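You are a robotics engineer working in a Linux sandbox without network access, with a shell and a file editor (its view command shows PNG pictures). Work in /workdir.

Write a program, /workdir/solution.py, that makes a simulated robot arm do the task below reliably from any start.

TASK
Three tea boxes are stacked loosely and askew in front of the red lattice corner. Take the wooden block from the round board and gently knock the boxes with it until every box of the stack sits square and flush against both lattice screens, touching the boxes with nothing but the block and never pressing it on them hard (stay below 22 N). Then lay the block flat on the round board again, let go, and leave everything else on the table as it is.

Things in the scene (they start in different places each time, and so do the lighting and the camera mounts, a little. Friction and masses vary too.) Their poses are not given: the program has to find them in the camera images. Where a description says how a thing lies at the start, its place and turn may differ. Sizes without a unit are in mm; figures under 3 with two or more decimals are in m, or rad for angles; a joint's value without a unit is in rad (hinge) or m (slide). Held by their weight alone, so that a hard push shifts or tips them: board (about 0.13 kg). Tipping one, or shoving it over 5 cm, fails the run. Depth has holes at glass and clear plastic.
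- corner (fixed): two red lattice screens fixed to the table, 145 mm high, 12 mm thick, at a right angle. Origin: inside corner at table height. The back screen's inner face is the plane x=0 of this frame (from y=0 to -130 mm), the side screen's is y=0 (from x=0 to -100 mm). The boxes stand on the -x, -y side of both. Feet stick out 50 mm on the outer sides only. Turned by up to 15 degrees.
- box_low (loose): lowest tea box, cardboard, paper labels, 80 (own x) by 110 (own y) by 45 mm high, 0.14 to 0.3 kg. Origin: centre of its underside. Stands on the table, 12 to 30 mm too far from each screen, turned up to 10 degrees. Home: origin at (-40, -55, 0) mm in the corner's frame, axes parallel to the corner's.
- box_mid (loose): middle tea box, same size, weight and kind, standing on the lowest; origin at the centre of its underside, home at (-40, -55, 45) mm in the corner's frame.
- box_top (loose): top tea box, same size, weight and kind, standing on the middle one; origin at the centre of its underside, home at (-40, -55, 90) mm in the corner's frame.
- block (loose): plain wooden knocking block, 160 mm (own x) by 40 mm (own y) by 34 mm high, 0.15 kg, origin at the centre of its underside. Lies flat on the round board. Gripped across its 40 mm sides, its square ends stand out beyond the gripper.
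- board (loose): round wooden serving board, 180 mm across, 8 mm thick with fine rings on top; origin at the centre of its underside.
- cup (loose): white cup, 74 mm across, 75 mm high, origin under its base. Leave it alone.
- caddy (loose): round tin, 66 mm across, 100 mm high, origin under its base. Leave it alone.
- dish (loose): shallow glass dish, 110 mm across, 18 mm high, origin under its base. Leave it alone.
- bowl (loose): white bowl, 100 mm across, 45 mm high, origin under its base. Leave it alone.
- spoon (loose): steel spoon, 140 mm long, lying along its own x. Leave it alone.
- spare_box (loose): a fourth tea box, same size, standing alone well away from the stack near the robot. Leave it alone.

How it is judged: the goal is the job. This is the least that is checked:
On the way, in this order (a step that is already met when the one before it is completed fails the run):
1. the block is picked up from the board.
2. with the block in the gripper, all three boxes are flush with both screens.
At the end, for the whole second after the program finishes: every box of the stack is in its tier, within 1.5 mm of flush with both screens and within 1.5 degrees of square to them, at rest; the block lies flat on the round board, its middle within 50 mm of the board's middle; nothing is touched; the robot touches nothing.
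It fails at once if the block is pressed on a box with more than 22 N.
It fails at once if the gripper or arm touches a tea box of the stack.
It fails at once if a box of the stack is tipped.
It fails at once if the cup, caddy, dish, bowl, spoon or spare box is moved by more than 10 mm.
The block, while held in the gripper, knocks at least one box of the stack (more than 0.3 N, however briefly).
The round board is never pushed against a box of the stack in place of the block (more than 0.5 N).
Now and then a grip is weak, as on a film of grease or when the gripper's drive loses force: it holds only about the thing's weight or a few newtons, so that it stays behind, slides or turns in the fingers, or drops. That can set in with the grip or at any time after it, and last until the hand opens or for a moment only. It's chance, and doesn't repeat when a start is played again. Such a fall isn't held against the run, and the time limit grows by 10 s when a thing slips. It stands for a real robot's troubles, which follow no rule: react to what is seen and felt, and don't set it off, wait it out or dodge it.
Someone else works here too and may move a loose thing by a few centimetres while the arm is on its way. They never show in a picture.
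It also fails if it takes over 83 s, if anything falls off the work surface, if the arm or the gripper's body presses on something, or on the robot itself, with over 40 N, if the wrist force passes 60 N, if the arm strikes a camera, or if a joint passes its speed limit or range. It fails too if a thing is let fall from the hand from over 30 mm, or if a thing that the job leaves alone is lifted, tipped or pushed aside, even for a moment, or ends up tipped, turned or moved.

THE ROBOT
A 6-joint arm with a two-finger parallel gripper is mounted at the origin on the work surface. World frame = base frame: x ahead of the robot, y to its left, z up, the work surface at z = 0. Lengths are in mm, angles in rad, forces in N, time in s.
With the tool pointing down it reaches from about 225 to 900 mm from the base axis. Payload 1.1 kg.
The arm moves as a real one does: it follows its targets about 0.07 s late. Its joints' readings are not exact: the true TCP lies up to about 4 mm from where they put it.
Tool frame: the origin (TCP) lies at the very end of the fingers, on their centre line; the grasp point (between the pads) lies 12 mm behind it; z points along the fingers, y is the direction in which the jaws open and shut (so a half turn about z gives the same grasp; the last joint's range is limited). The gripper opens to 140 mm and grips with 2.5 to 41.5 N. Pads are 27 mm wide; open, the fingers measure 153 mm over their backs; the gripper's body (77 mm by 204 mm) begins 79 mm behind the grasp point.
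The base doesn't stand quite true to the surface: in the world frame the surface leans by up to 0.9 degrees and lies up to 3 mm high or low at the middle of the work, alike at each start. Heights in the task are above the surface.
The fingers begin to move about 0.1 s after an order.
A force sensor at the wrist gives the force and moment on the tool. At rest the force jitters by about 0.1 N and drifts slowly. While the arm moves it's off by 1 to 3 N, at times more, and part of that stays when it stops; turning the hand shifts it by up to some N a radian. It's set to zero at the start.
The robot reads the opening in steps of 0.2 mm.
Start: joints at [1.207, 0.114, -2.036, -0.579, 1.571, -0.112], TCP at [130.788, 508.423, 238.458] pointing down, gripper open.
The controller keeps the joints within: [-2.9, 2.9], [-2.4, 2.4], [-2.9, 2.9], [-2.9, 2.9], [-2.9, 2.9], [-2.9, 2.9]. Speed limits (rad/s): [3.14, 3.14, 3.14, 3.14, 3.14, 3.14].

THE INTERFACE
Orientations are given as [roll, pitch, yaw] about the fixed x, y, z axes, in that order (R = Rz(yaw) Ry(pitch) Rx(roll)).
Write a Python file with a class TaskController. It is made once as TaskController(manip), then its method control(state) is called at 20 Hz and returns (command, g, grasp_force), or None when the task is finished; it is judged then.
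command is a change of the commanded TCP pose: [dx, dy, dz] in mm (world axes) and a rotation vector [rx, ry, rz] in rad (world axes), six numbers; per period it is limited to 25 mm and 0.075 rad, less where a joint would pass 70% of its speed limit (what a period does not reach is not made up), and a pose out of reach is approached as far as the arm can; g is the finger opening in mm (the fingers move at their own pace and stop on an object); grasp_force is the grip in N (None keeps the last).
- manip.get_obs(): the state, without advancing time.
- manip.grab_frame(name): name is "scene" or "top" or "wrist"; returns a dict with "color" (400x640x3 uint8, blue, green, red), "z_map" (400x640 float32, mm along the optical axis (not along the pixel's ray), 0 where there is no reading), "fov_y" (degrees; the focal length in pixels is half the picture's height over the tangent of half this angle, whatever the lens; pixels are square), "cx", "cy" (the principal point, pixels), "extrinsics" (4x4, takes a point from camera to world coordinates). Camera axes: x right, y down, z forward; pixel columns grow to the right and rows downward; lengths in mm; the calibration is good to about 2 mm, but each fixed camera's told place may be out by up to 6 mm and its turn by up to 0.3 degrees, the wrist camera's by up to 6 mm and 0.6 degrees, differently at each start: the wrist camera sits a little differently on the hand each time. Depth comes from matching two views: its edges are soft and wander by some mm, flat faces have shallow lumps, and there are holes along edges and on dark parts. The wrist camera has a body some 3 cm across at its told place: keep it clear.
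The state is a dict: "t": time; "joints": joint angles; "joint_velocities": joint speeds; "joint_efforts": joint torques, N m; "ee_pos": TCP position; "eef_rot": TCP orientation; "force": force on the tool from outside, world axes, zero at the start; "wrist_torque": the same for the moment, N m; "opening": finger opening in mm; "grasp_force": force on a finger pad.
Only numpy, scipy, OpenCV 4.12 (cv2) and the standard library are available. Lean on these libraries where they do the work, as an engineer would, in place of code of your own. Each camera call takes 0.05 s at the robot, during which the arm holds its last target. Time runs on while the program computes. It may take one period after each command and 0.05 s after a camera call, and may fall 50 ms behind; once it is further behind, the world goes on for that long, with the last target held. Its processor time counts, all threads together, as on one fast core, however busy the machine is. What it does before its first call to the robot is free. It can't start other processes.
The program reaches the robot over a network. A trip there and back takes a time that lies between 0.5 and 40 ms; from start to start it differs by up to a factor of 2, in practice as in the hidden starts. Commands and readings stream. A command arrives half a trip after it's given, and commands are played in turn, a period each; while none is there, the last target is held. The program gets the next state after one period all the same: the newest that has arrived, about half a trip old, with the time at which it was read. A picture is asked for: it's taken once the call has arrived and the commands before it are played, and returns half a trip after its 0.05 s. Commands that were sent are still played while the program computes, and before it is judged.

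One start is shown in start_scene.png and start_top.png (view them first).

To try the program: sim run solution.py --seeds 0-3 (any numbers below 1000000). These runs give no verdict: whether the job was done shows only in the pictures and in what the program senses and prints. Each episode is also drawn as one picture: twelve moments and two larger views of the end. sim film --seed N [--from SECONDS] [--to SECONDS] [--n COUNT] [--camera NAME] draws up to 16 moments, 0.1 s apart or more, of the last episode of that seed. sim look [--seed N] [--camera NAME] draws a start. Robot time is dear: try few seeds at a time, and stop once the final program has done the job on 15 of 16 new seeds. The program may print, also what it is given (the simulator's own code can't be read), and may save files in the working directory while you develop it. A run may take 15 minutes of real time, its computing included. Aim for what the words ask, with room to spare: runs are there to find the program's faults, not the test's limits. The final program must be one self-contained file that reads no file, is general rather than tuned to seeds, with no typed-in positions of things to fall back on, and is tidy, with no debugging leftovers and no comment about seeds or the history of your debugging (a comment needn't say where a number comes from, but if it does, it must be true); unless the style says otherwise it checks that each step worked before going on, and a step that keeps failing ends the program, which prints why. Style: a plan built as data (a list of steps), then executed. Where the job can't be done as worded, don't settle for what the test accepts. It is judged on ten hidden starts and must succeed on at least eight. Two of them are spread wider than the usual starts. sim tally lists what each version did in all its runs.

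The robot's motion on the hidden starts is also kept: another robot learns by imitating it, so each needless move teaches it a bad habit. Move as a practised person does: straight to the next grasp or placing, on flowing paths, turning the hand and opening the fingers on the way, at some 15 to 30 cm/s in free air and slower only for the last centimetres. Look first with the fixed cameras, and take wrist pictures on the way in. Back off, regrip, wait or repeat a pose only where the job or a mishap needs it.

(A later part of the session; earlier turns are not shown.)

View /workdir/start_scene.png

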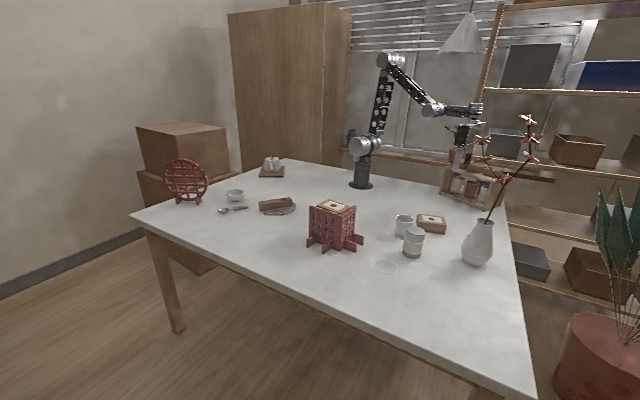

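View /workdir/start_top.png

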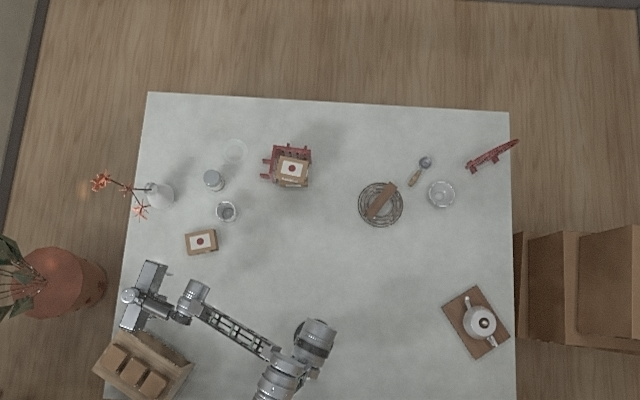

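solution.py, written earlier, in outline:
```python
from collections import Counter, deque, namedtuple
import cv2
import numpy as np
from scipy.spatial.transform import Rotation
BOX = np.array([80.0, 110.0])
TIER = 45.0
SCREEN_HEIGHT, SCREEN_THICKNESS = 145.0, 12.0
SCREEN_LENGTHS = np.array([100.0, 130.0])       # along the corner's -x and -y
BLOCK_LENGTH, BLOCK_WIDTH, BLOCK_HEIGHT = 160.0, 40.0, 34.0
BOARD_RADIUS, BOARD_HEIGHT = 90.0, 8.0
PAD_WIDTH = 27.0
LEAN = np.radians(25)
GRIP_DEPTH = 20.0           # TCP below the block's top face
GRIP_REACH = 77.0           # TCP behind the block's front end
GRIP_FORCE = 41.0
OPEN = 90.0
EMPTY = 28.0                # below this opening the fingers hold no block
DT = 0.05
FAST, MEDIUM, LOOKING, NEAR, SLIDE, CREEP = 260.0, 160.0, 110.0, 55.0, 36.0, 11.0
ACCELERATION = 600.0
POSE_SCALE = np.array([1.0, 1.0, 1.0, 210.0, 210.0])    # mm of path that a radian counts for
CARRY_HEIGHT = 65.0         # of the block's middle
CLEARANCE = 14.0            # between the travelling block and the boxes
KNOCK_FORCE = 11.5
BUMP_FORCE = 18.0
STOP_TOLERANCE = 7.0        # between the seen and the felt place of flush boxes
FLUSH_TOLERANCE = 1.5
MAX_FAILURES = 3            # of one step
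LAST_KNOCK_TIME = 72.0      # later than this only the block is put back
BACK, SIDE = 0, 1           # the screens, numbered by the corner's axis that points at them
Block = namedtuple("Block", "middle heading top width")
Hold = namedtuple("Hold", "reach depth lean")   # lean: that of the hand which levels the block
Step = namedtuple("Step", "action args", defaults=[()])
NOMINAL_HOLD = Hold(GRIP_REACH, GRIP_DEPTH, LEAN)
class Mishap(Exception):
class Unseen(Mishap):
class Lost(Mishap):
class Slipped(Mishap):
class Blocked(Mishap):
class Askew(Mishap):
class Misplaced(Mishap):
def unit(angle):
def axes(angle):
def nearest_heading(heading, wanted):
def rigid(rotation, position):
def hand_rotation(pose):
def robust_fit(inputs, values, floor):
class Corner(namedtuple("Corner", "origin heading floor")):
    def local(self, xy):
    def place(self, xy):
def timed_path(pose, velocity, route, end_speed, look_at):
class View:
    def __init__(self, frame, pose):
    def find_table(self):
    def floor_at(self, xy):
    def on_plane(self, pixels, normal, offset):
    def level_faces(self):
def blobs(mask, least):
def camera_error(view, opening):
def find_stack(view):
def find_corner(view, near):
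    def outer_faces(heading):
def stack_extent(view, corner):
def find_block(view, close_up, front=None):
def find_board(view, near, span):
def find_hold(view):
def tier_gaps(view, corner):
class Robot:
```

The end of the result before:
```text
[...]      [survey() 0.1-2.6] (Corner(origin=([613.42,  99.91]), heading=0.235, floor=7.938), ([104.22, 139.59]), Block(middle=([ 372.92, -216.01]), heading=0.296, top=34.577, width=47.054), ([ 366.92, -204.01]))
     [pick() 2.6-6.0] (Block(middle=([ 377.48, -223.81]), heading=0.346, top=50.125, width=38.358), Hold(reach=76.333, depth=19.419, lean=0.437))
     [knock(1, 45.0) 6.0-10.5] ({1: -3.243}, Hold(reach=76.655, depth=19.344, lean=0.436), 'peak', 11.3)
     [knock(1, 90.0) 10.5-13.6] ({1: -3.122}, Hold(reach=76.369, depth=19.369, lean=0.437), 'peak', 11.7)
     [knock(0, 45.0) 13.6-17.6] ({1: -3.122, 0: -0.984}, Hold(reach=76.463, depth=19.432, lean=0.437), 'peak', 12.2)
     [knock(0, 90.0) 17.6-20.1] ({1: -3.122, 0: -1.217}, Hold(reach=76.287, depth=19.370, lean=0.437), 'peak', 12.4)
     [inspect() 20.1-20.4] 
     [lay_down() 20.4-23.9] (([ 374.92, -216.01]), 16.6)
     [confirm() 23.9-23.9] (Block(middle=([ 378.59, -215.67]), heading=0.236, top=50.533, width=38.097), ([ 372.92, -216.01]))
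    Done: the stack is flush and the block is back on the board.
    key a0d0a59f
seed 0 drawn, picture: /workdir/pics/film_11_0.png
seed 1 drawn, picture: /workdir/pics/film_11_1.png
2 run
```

```bash
cd /workdir; cat > sh.py <<'E'
import pickle,sys,cv2,numpy as np
d=pickle.load(open('d/r%s.pkl'%sys.argv[1],'rb'))
fr=[f for f in d['fr'] if len(sys.argv)<3 or f['tag'] in sys.argv[2:]]
x=[cv2.putText(f['color'].copy(),'%s %.1f'%(f['tag'],f['st']['t']),(5,390),0,.7,(0,255,0),2) for f in fr]
x+=[x[0]*0]*(-len(x)%3);cv2.imwrite('a.png',np.vstack([np.hstack(x[i:i+3]) for i in range(0,len(x),3)]))
E
python3 sh.py 6459982c survey knock audit; cp a.png b.png; python3 sh.py a0d0a59f knock inspect audit lay_down
cat > lg.py <<'E'
import pickle,sys,numpy as np
np.set_printoptions(precision=2,suppress=True,linewidth=200)
d=pickle.load(open('d/r%s.pkl'%sys.argv[1],'rb'))
for st,p,tag in d['log']:
    if float(sys.argv[2])<=st['t']<=float(sys.argv[3]): print('%.2f'%st['t'],tag,p,d['level'].apply(st['ee_pos'])-p[:3],st['force'],st['opening'],round(st['grasp_force']))
E
python3 lg.py 6459982c 8.3 10.4; python3 lg.py a0d0a59f 21.8 23.5
```

View /workdir/b.png

View /workdir/a.png

```text
8.32 knock [ 576.86 -191.19   57.07    1.16    0.43] [-9.83 -1.67  2.34] [-0.29 -0.72 -0.9 ] 39.78 41
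8.37 knock [ 583.73 -189.97   55.62    1.2     0.43] [-8.92 -1.52  2.69] [-0.51 -1.42 -1.31] 39.78 41
8.42 knock [ 589.7  -188.91   54.16    1.24    0.43] [-7.64 -1.31  2.75] [-0.16 -0.27 -0.59] 39.78 41
8.47 knock [ 594.76 -188.01   52.91    1.27    0.43] [-6.37 -1.04  2.46] [-0.44 -0.33 -1.34] 39.78 41
8.52 knock [ 598.93 -187.27   51.89    1.29    0.43] [-5.24 -0.73  1.97] [-0.3   0.77 -1.3 ] 39.78 41
8.57 knock [ 602.2  -186.7    51.08    1.31    0.43] [-4.15 -0.41  1.49] [ 0.86 -0.3  -2.13] 39.78 41
8.62 knock [ 604.59 -186.24   50.49    1.33    0.43] [-3.07 -0.17  1.08] [ 0.4  -0.98 -1.88] 39.78 41
8.67 knock [ 606.32 -185.08   50.15    1.33    0.43] [-2.17 -0.76  0.71] [ 0.21 -0.72 -1.97] 39.78 41
8.77 knock [ 606.58 -184.5    50.14    1.33    0.43] [-0.02 -0.15  0.16] [ 0.56  0.   -1.5 ] 39.78 41
8.82 knock [ 607.37 -182.77   50.11    1.34    0.43] [-0.76 -1.44  0.13] [-0.3  -0.22 -1.77] 39.78 41
8.87 knock [ 608.42 -180.47   50.06    1.34    0.43] [-1.47 -2.61  0.19] [-0.64 -0.39 -1.69] 39.78 41
8.92 knock [ 609.34 -178.44   50.03    1.34    0.43] [-1.77 -2.67  0.24] [-0.51 -0.19 -0.87] 39.78 41
8.97 knock [ 609.97 -176.74   50.03    1.34    0.43] [-1.47 -2.23  0.25] [-0.57 -0.77 -0.72] 39.78 41
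9.02 knock [ 610.59 -175.04   50.03    1.34    0.43] [-1.08 -2.    0.35] [-0.32 -0.17 -1.03] 39.78 41
9.07 knock [ 611.22 -173.34   50.03    1.34    0.43] [-0.75 -1.99  0.47] [-0.62 -0.47 -1.22] 39.78 41
9.12 knock [ 611.85 -171.64   50.03    1.34    0.43] [-0.47 -2.07  0.6 ] [-0.48 -0.43 -1.1 ] 39.78 41
9.17 knock [ 612.47 -169.94   50.03    1.34    0.43] [-0.27 -2.15  0.69] [ 0.1  -0.18 -1.33] 39.78 41
9.22 knock [ 613.1  -168.23   50.03    1.34    0.43] [-0.27 -2.14  0.65] [-0.34 -0.65 -1.51] 39.78 41
9.27 knock [ 613.73 -166.53   50.03    1.34    0.43] [-0.36 -2.07  0.53] [ 0.23 -0.13 -1.09] 39.78 41
9.32 knock [ 614.35 -164.83   50.03    1.34    0.43] [-0.46 -2.01  0.41] [-0.07 -0.1  -1.44] 39.78 41
9.37 knock [ 614.98 -163.13   50.03    1.34    0.43] [-0.54 -1.95  0.32] [ 0.05  0.02 -1.39] 39.78 41
9.42 knock [ 615.6  -161.43   50.03    1.34    0.43] [-0.58 -1.93  0.26] [-0.2  -0.22 -1.07] 39.78 41
9.47 knock [ 616.23 -159.73   50.03    1.34    0.43] [-0.57 -2.48  0.31] [-0.35 -2.74 -0.98] 39.78 41
9.52 knock [ 616.86 -158.03   50.03    1.34    0.43] [-0.54 -2.91  0.39] [-0.5  -2.55 -1.6 ] 39.78 41
9.57 knock [ 617.48 -156.33   50.03    1.34    0.43] [-0.57 -3.01  0.38] [-0.11 -2.78 -1.27] 39.78 41
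9.62 knock [ 618.11 -154.62   50.03    1.34    0.43] [-0.6  -2.9   0.35] [ 0.36 -2.57 -1.02] 39.78 41
9.67 knock [ 618.73 -152.92   50.03    1.34    0.43] [-0.62 -2.74  0.31] [-0.22 -2.98 -0.76] 39.78 41
9.72 knock [ 619.35 -151.24   50.03    1.34    0.43] [-0.61 -2.55  0.29] [-0.63 -2.68 -1.54] 39.78 41
9.77 knock [ 619.87 -149.83   50.03    1.34    0.43] [-0.72 -3.08  0.21] [-3.41 -8.15  1.27] 39.78 41
9.82 knock [ 620.14 -149.1    50.03    1.34    0.43] [-0.69 -3.69  0.25] [-4.31 -9.88  1.12] 39.78 41
9.87 knock [ 620.32 -148.62   50.03    1.34    0.43] [-0.75 -4.11  0.26] [ -5.14 -10.58   1.13] 39.78 41
9.92 knock [ 620.46 -148.24   50.03    1.34    0.43] [-0.86 -4.46  0.24] [ -5.77 -11.05   1.7 ] 39.78 41
9.97 knock [ 620.21 -149.26   50.03    1.34    0.43] [-0.57 -3.44  0.25] [ -5.29 -10.86   0.86] 39.78 41
10.02 knock [ 619.78 -150.99   50.03    1.34    0.43] [-0.15 -1.72  0.25] [-4.73 -9.4   0.57] 39.78 41
10.07 knock [ 618.95 -154.33   50.03    1.34    0.43] [0.57 1.53 0.23] [-1.28 -5.16 -1.35] 39.78 41
10.12 knock [ 617.78 -159.06   50.03    1.34    0.43] [1.19 6.01 0.04] [ 0.71  0.42 -1.35] 39.78 41
10.17 knock [ 616.27 -165.15   50.03    1.34    0.43] [ 1.43  9.84 -0.42] [-0.32  1.92 -1.75] 39.78 41
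10.22 knock [ 614.59 -171.98   50.03    1.34    0.43] [ 1.7  11.73 -0.64] [-0.87  1.34 -1.51] 39.78 41
10.27 knock [ 613.19 -177.64   50.03    1.34    0.43] [ 1.73 10.65 -0.51] [-1.   -0.08 -1.86] 39.78 41
10.32 knock [ 612.12 -181.95   50.03    1.34    0.43] [ 1.59  8.14 -0.22] [-0.3  -1.02 -1.29] 39.78 41
10.37 knock [ 611.38 -184.92   50.03    1.34    0.43] [1.29 5.43 0.04] [-0.1  -1.29 -1.75] 39.78 41
21.82 lay_down [ 372.2  -198.69   66.12    0.24    0.44] [1.81 4.01 4.97] [-0.64 -0.6   0.68] 39.78 41
21.98 lay_down [ 370.67 -202.17   62.97    0.24    0.44] [0.62 3.19 2.46] [-0.44  0.67 -1.59] 39.78 41
22.02 lay_down [ 370.41 -204.95   60.26    0.24    0.44] [0.55 4.15 3.92] [-0.62  0.4  -1.07] 39.78 41
22.07 lay_down [ 371.82 -207.48   57.47    0.24    0.44] [-1.14  3.97  4.12] [-0.29  0.14 -1.11] 39.78 41
22.12 lay_down [ 374.51 -210.47   53.96    0.24    0.44] [-2.99  4.27  4.46] [-0.66  0.45 -2.08] 39.78 41
22.18 lay_down [ 376.95 -213.19   50.14    0.24    0.44] [-3.22  4.03  4.84] [-0.64  0.72 -1.88] 39.78 41
22.23 lay_down [ 378.31 -214.69   45.83    0.24    0.44] [-1.9   2.56  5.45] [ 0.62 -0.35 -1.41] 39.78 41
22.27 lay_down [ 378.67 -215.1    42.23    0.24    0.44] [-0.28  0.77  5.07] [ 0.86 -0.69 -1.22] 39.78 41
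22.32 lay_down [ 378.69 -215.11   39.35    0.24    0.44] [ 0.48 -0.02  3.88] [ 0.12 -0.44 -1.9 ] 39.78 41
22.38 lay_down [ 378.69 -215.11   36.48    0.24    0.44] [0.43 0.12 3.12] [-0.45 -0.53 -1.65] 39.78 41
22.43 lay_down [ 378.69 -215.11   34.5     0.24    0.44] [0.17 0.47 2.1 ] [-0.12 -0.33 -1.86] 39.78 41
22.48 lay_down [ 378.69 -215.11   33.4     0.24    0.44] [-0.07  0.78  0.85] [-0.03  0.08 -1.65] 39.78 41
22.52 lay_down [ 378.69 -215.11   32.3     0.24    0.44] [-0.19  0.87  0.51] [-0.59 -0.14 -1.45] 39.78 41
22.57 lay_down [ 378.69 -215.11   31.2     0.24    0.44] [-0.08  0.69  0.87] [-0.25  0.5  -1.26] 39.78 41
22.62 lay_down [ 378.69 -215.11   30.1     0.24    0.44] [0.1  0.42 1.39] [-0.72  0.   -1.13] 39.78 41
22.68 lay_down [ 378.69 -215.11   29.      0.24    0.44] [0.22 0.23 1.72] [-0.22 -0.08 -1.11] 39.78 41
22.73 lay_down [ 378.69 -215.11   27.9     0.24    0.44] [0.53 0.07 2.23] [-1.33  0.26  5.23] 39.78 41
22.77 lay_down [ 378.69 -215.11   27.9     0.24    0.44] [ 1.21 -0.24  2.25] [-2.76  1.15 13.5 ] 39.78 41
22.82 lay_down [ 378.69 -215.11   27.9     0.24    0.44] [ 1.44 -0.35  2.26] [-3.09  1.6  14.46] 39.78 41
22.88 lay_down [ 378.69 -215.11   27.9     0.24    0.44] [ 0.86 -0.35  1.37] [0.21 0.19 0.24] 44.471999999999994 0
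22.93 lay_down [ 378.69 -215.11   27.9     0.24    0.44] [ 0.68 -0.21  1.03] [-0.26  0.23  0.14] 53.244 0
22.98 lay_down [ 378.45 -215.17   28.62    0.24    0.44] [ 0.82 -0.08  0.15] [-0.17  0.28  0.39] 63.444 0
23.02 lay_down [ 377.75 -215.34   30.71    0.24    0.44] [ 1.22  0.15 -2.05] [-0.37  0.33 -0.4 ] 74.05199999999999 0
23.07 lay_down [ 376.58 -215.62   34.21    0.24    0.44] [ 1.74  0.29 -4.54] [-0.24  0.6  -0.76] 83.84400000000001 0
23.12 lay_down [ 374.95 -216.01   39.12    0.24    0.44] [ 2.13  0.51 -6.78] [-0.61  0.11 -1.85] 87.924 0
23.18 lay_down [ 372.84 -216.51   45.42    0.24    0.44] [ 2.6   0.72 -8.69] [ 0.67 -0.02 -0.86] 89.14800000000001 0
23.23 lay_down [ 370.43 -217.09   53.19    0.24    0.44] [  3.01   0.87 -10.55] [ 0.3  -0.26 -0.76] 89.75999999999999 0
23.27 lay_down [ 368.01 -217.67   62.49    0.24    0.44] [  3.08   0.93 -12.53] [-0.68  0.47 -0.56] 89.964 0
23.32 lay_down [ 365.79 -218.2    73.36    0.24    0.44] [  2.81   0.92 -14.62] [-1.5   0.32 -0.5 ] 89.964 0
23.38 lay_down [ 363.98 -218.64   85.75    0.24    0.44] [  2.26   0.83 -16.66] [-1.1  -0.3  -0.54] 89.964 0
23.43 lay_down [ 362.27 -219.04   98.55    0.24    0.44] [  1.99   0.72 -17.53] [-0.48  0.64 -0.99] 89.964 0
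23.48 lay_down [ 360.62 -219.44  110.95    0.24    0.44] [  1.82   0.77 -16.93] [ 0.23 -0.6  -0.74] 89.964 0
```

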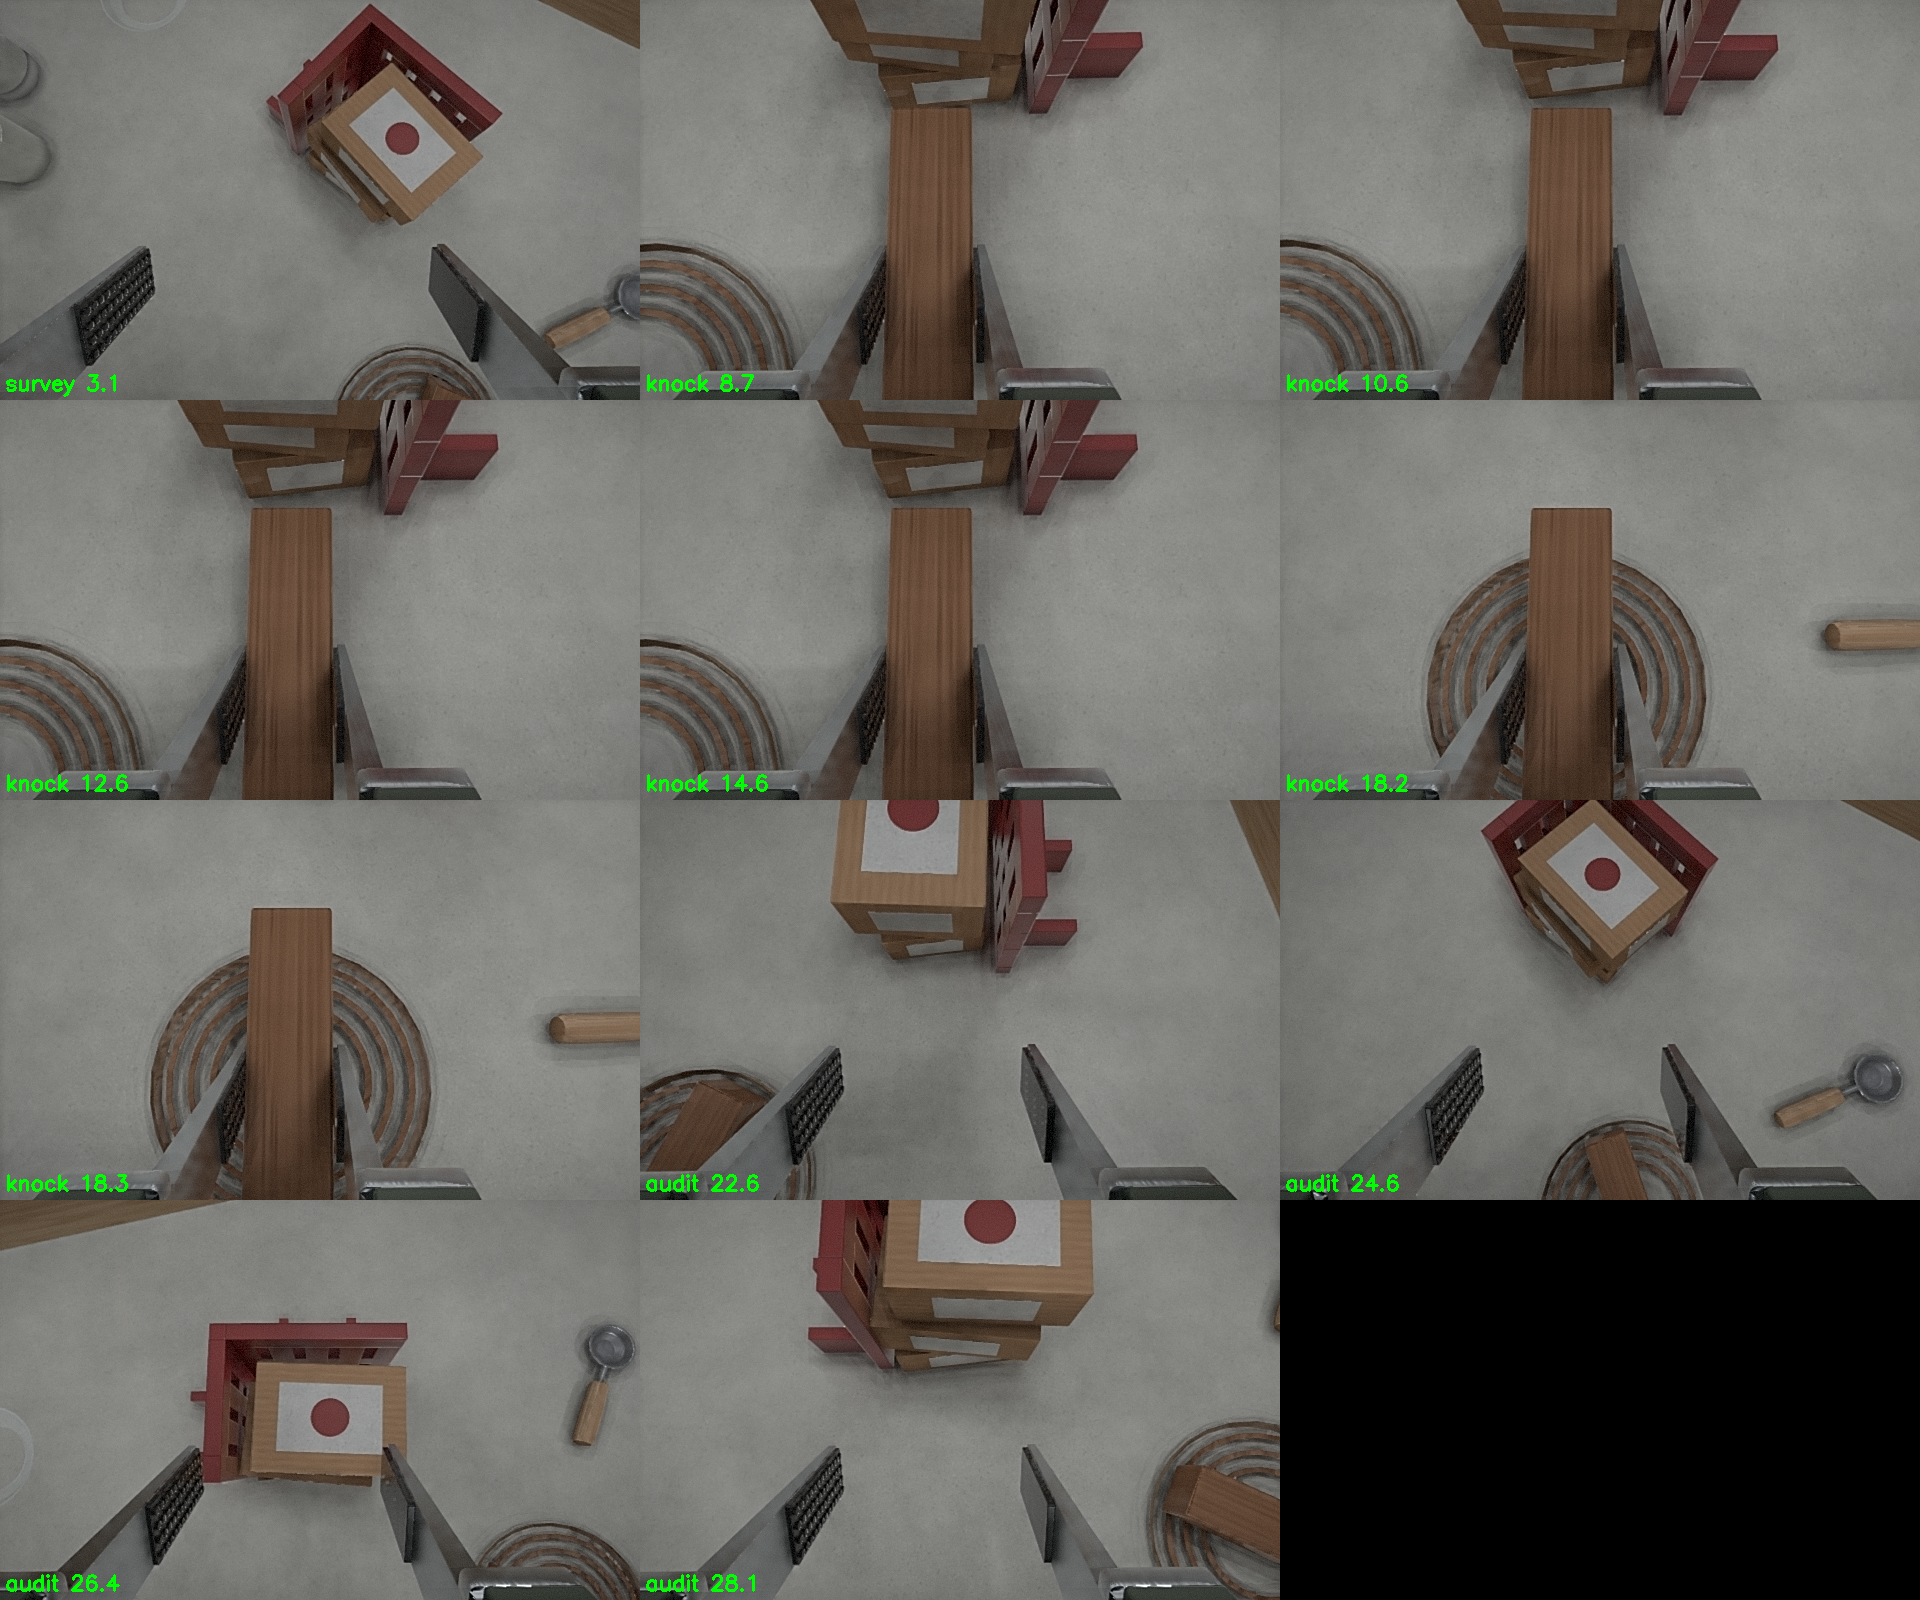

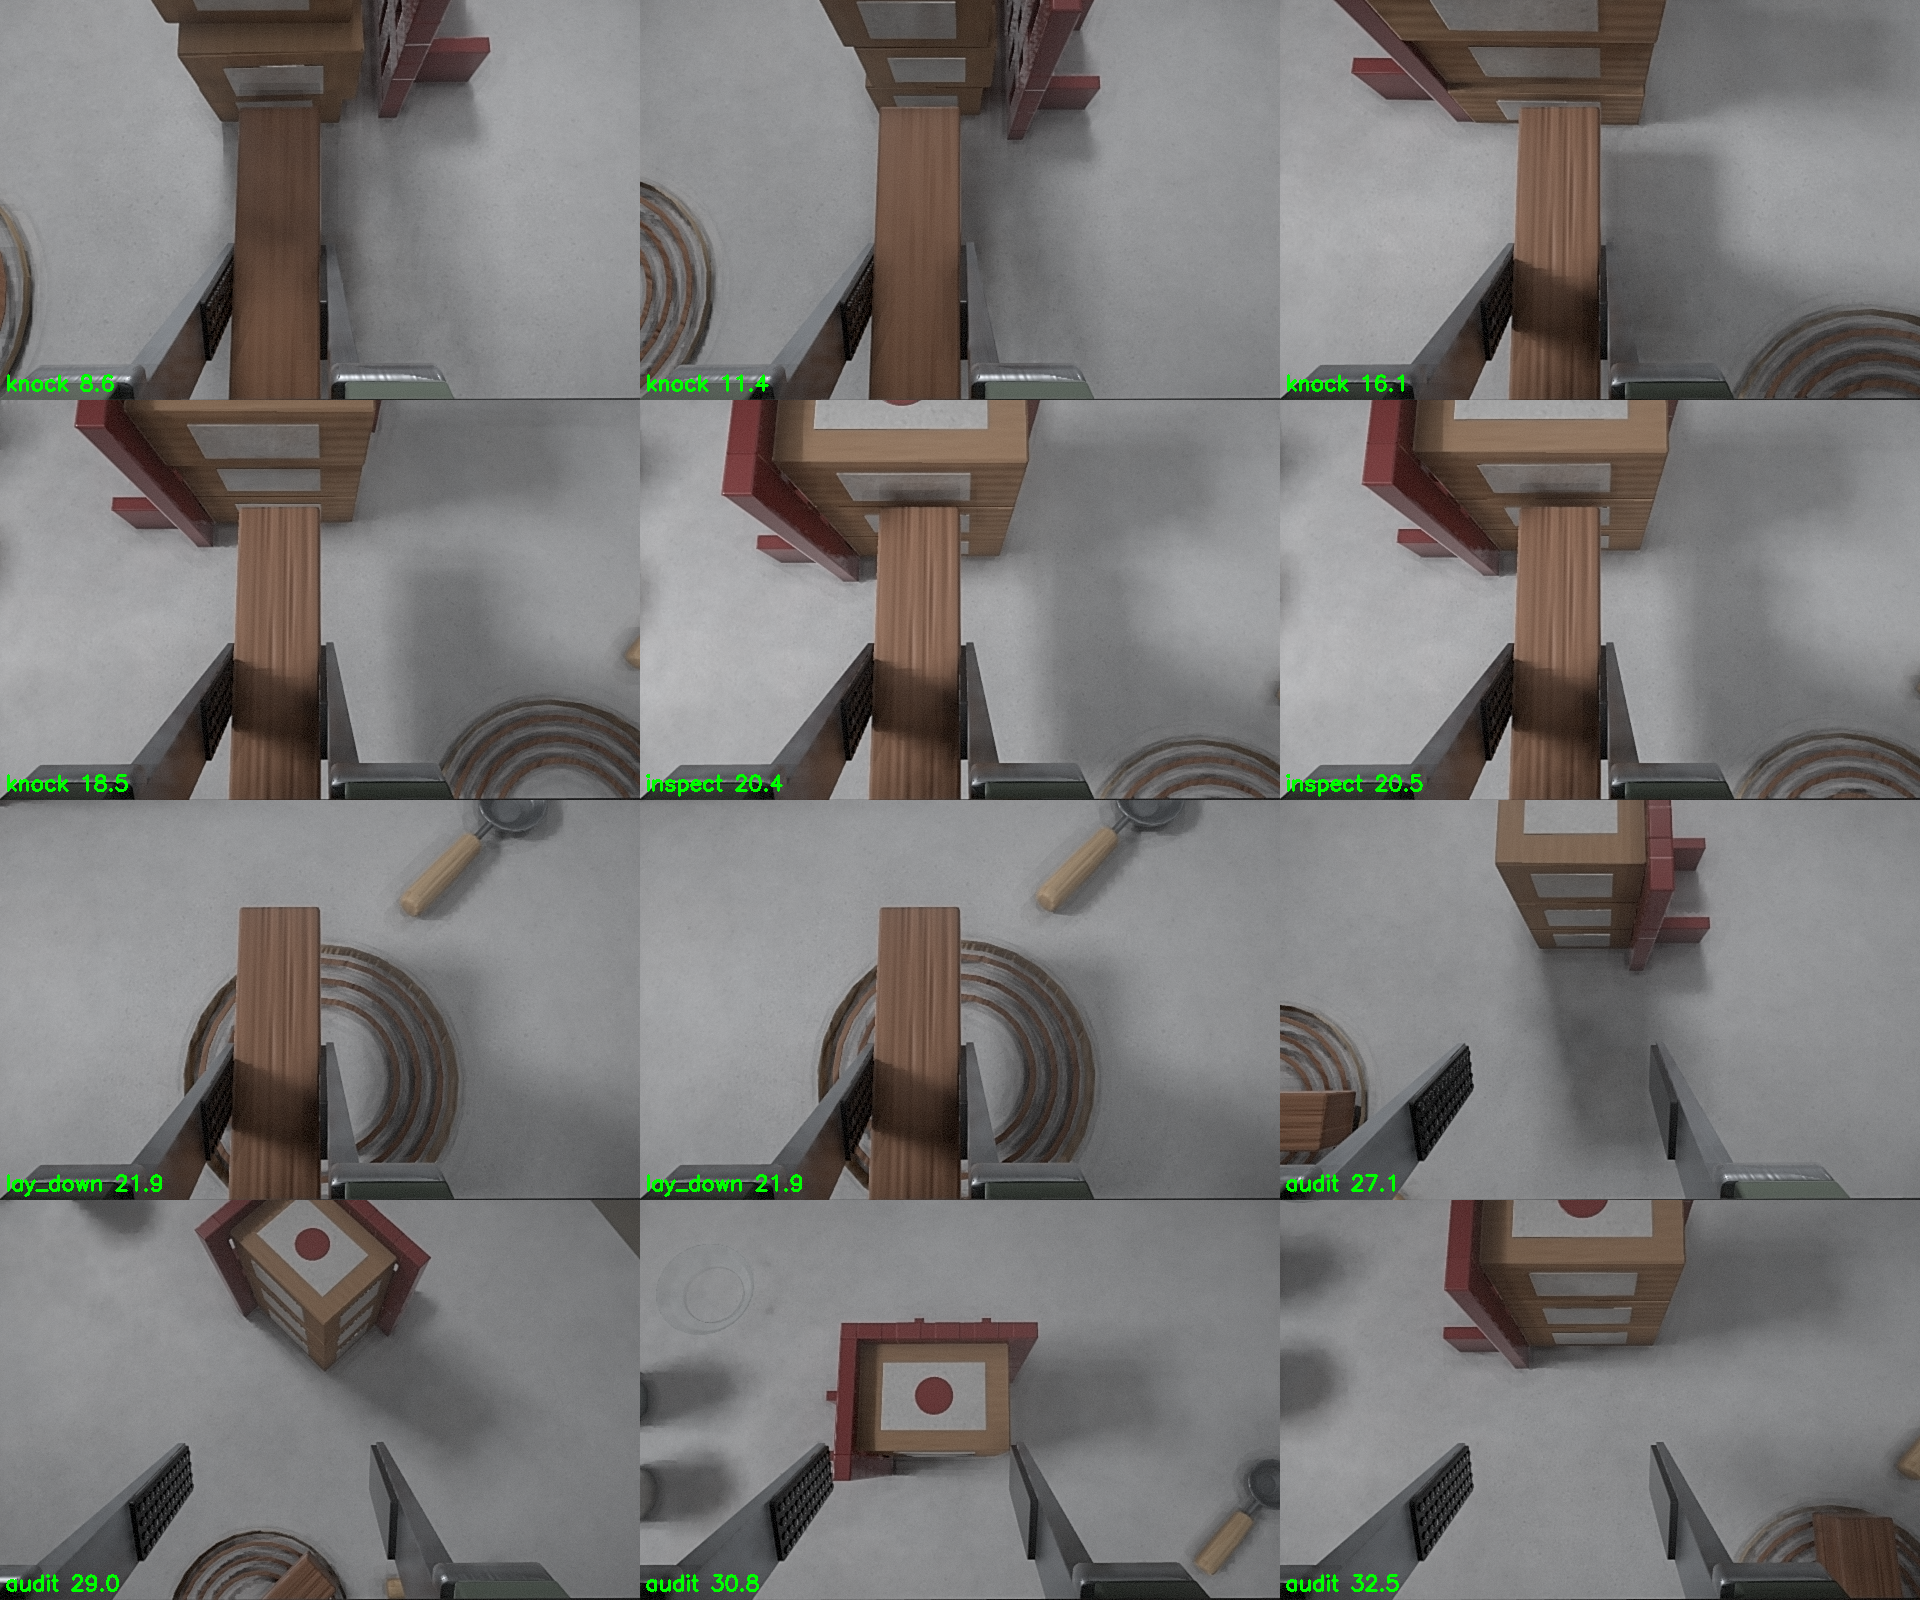

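```bash
cd /workdir; cat > t2.py <<'E'
import pickle,sys,glob
from solution import *
np.set_printoptions(precision=2,suppress=True,linewidth=200,legacy='1.25')
for fn in sorted(glob.glob('d/r*.pkl')):
    d=pickle.load(open(fn,'rb'));L=rigid(d['level'],0);c=Corner(*d['corner']);print(fn)
    au=[f for f in d['fr'] if f['tag']=='audit']
    for f in [f for f in d['fr'] if f['tag']=='survey']+au[2:3]:
        o=f['st'];T=rigid(Rotation.from_euler('xyz',o['eef_rot']),o['ee_pos'])
        for nm,P in(('ext',L@f['extrinsics']@d['corr']),('obs',L@T@d['mount'])):
            k=find_corner(View(f,P).find_table(),c.place(np.array([-50,-60])));print('  ',f['tag'],nm,k.origin,round(np.degrees(k.heading),2),round(k.floor,1))
E
python3 t2.py
```

```text
d/r6459982c.pkl
   survey ext [718.55  26.6 ] -13.36 7.6
   survey obs [720.29  18.62] -13.98 7.4
   audit ext [719.33  25.52] -13.44 8.0
   audit obs [719.45  25.51] -13.44 8.1
d/ra0d0a59f.pkl
   survey ext [613.42  99.91] 13.47 7.9
   survey obs [614.95  93.15] 12.98 7.0
   audit ext [614.15  99.13] 13.37 7.6
   audit obs [614.26  99.1 ] 13.37 7.7
```

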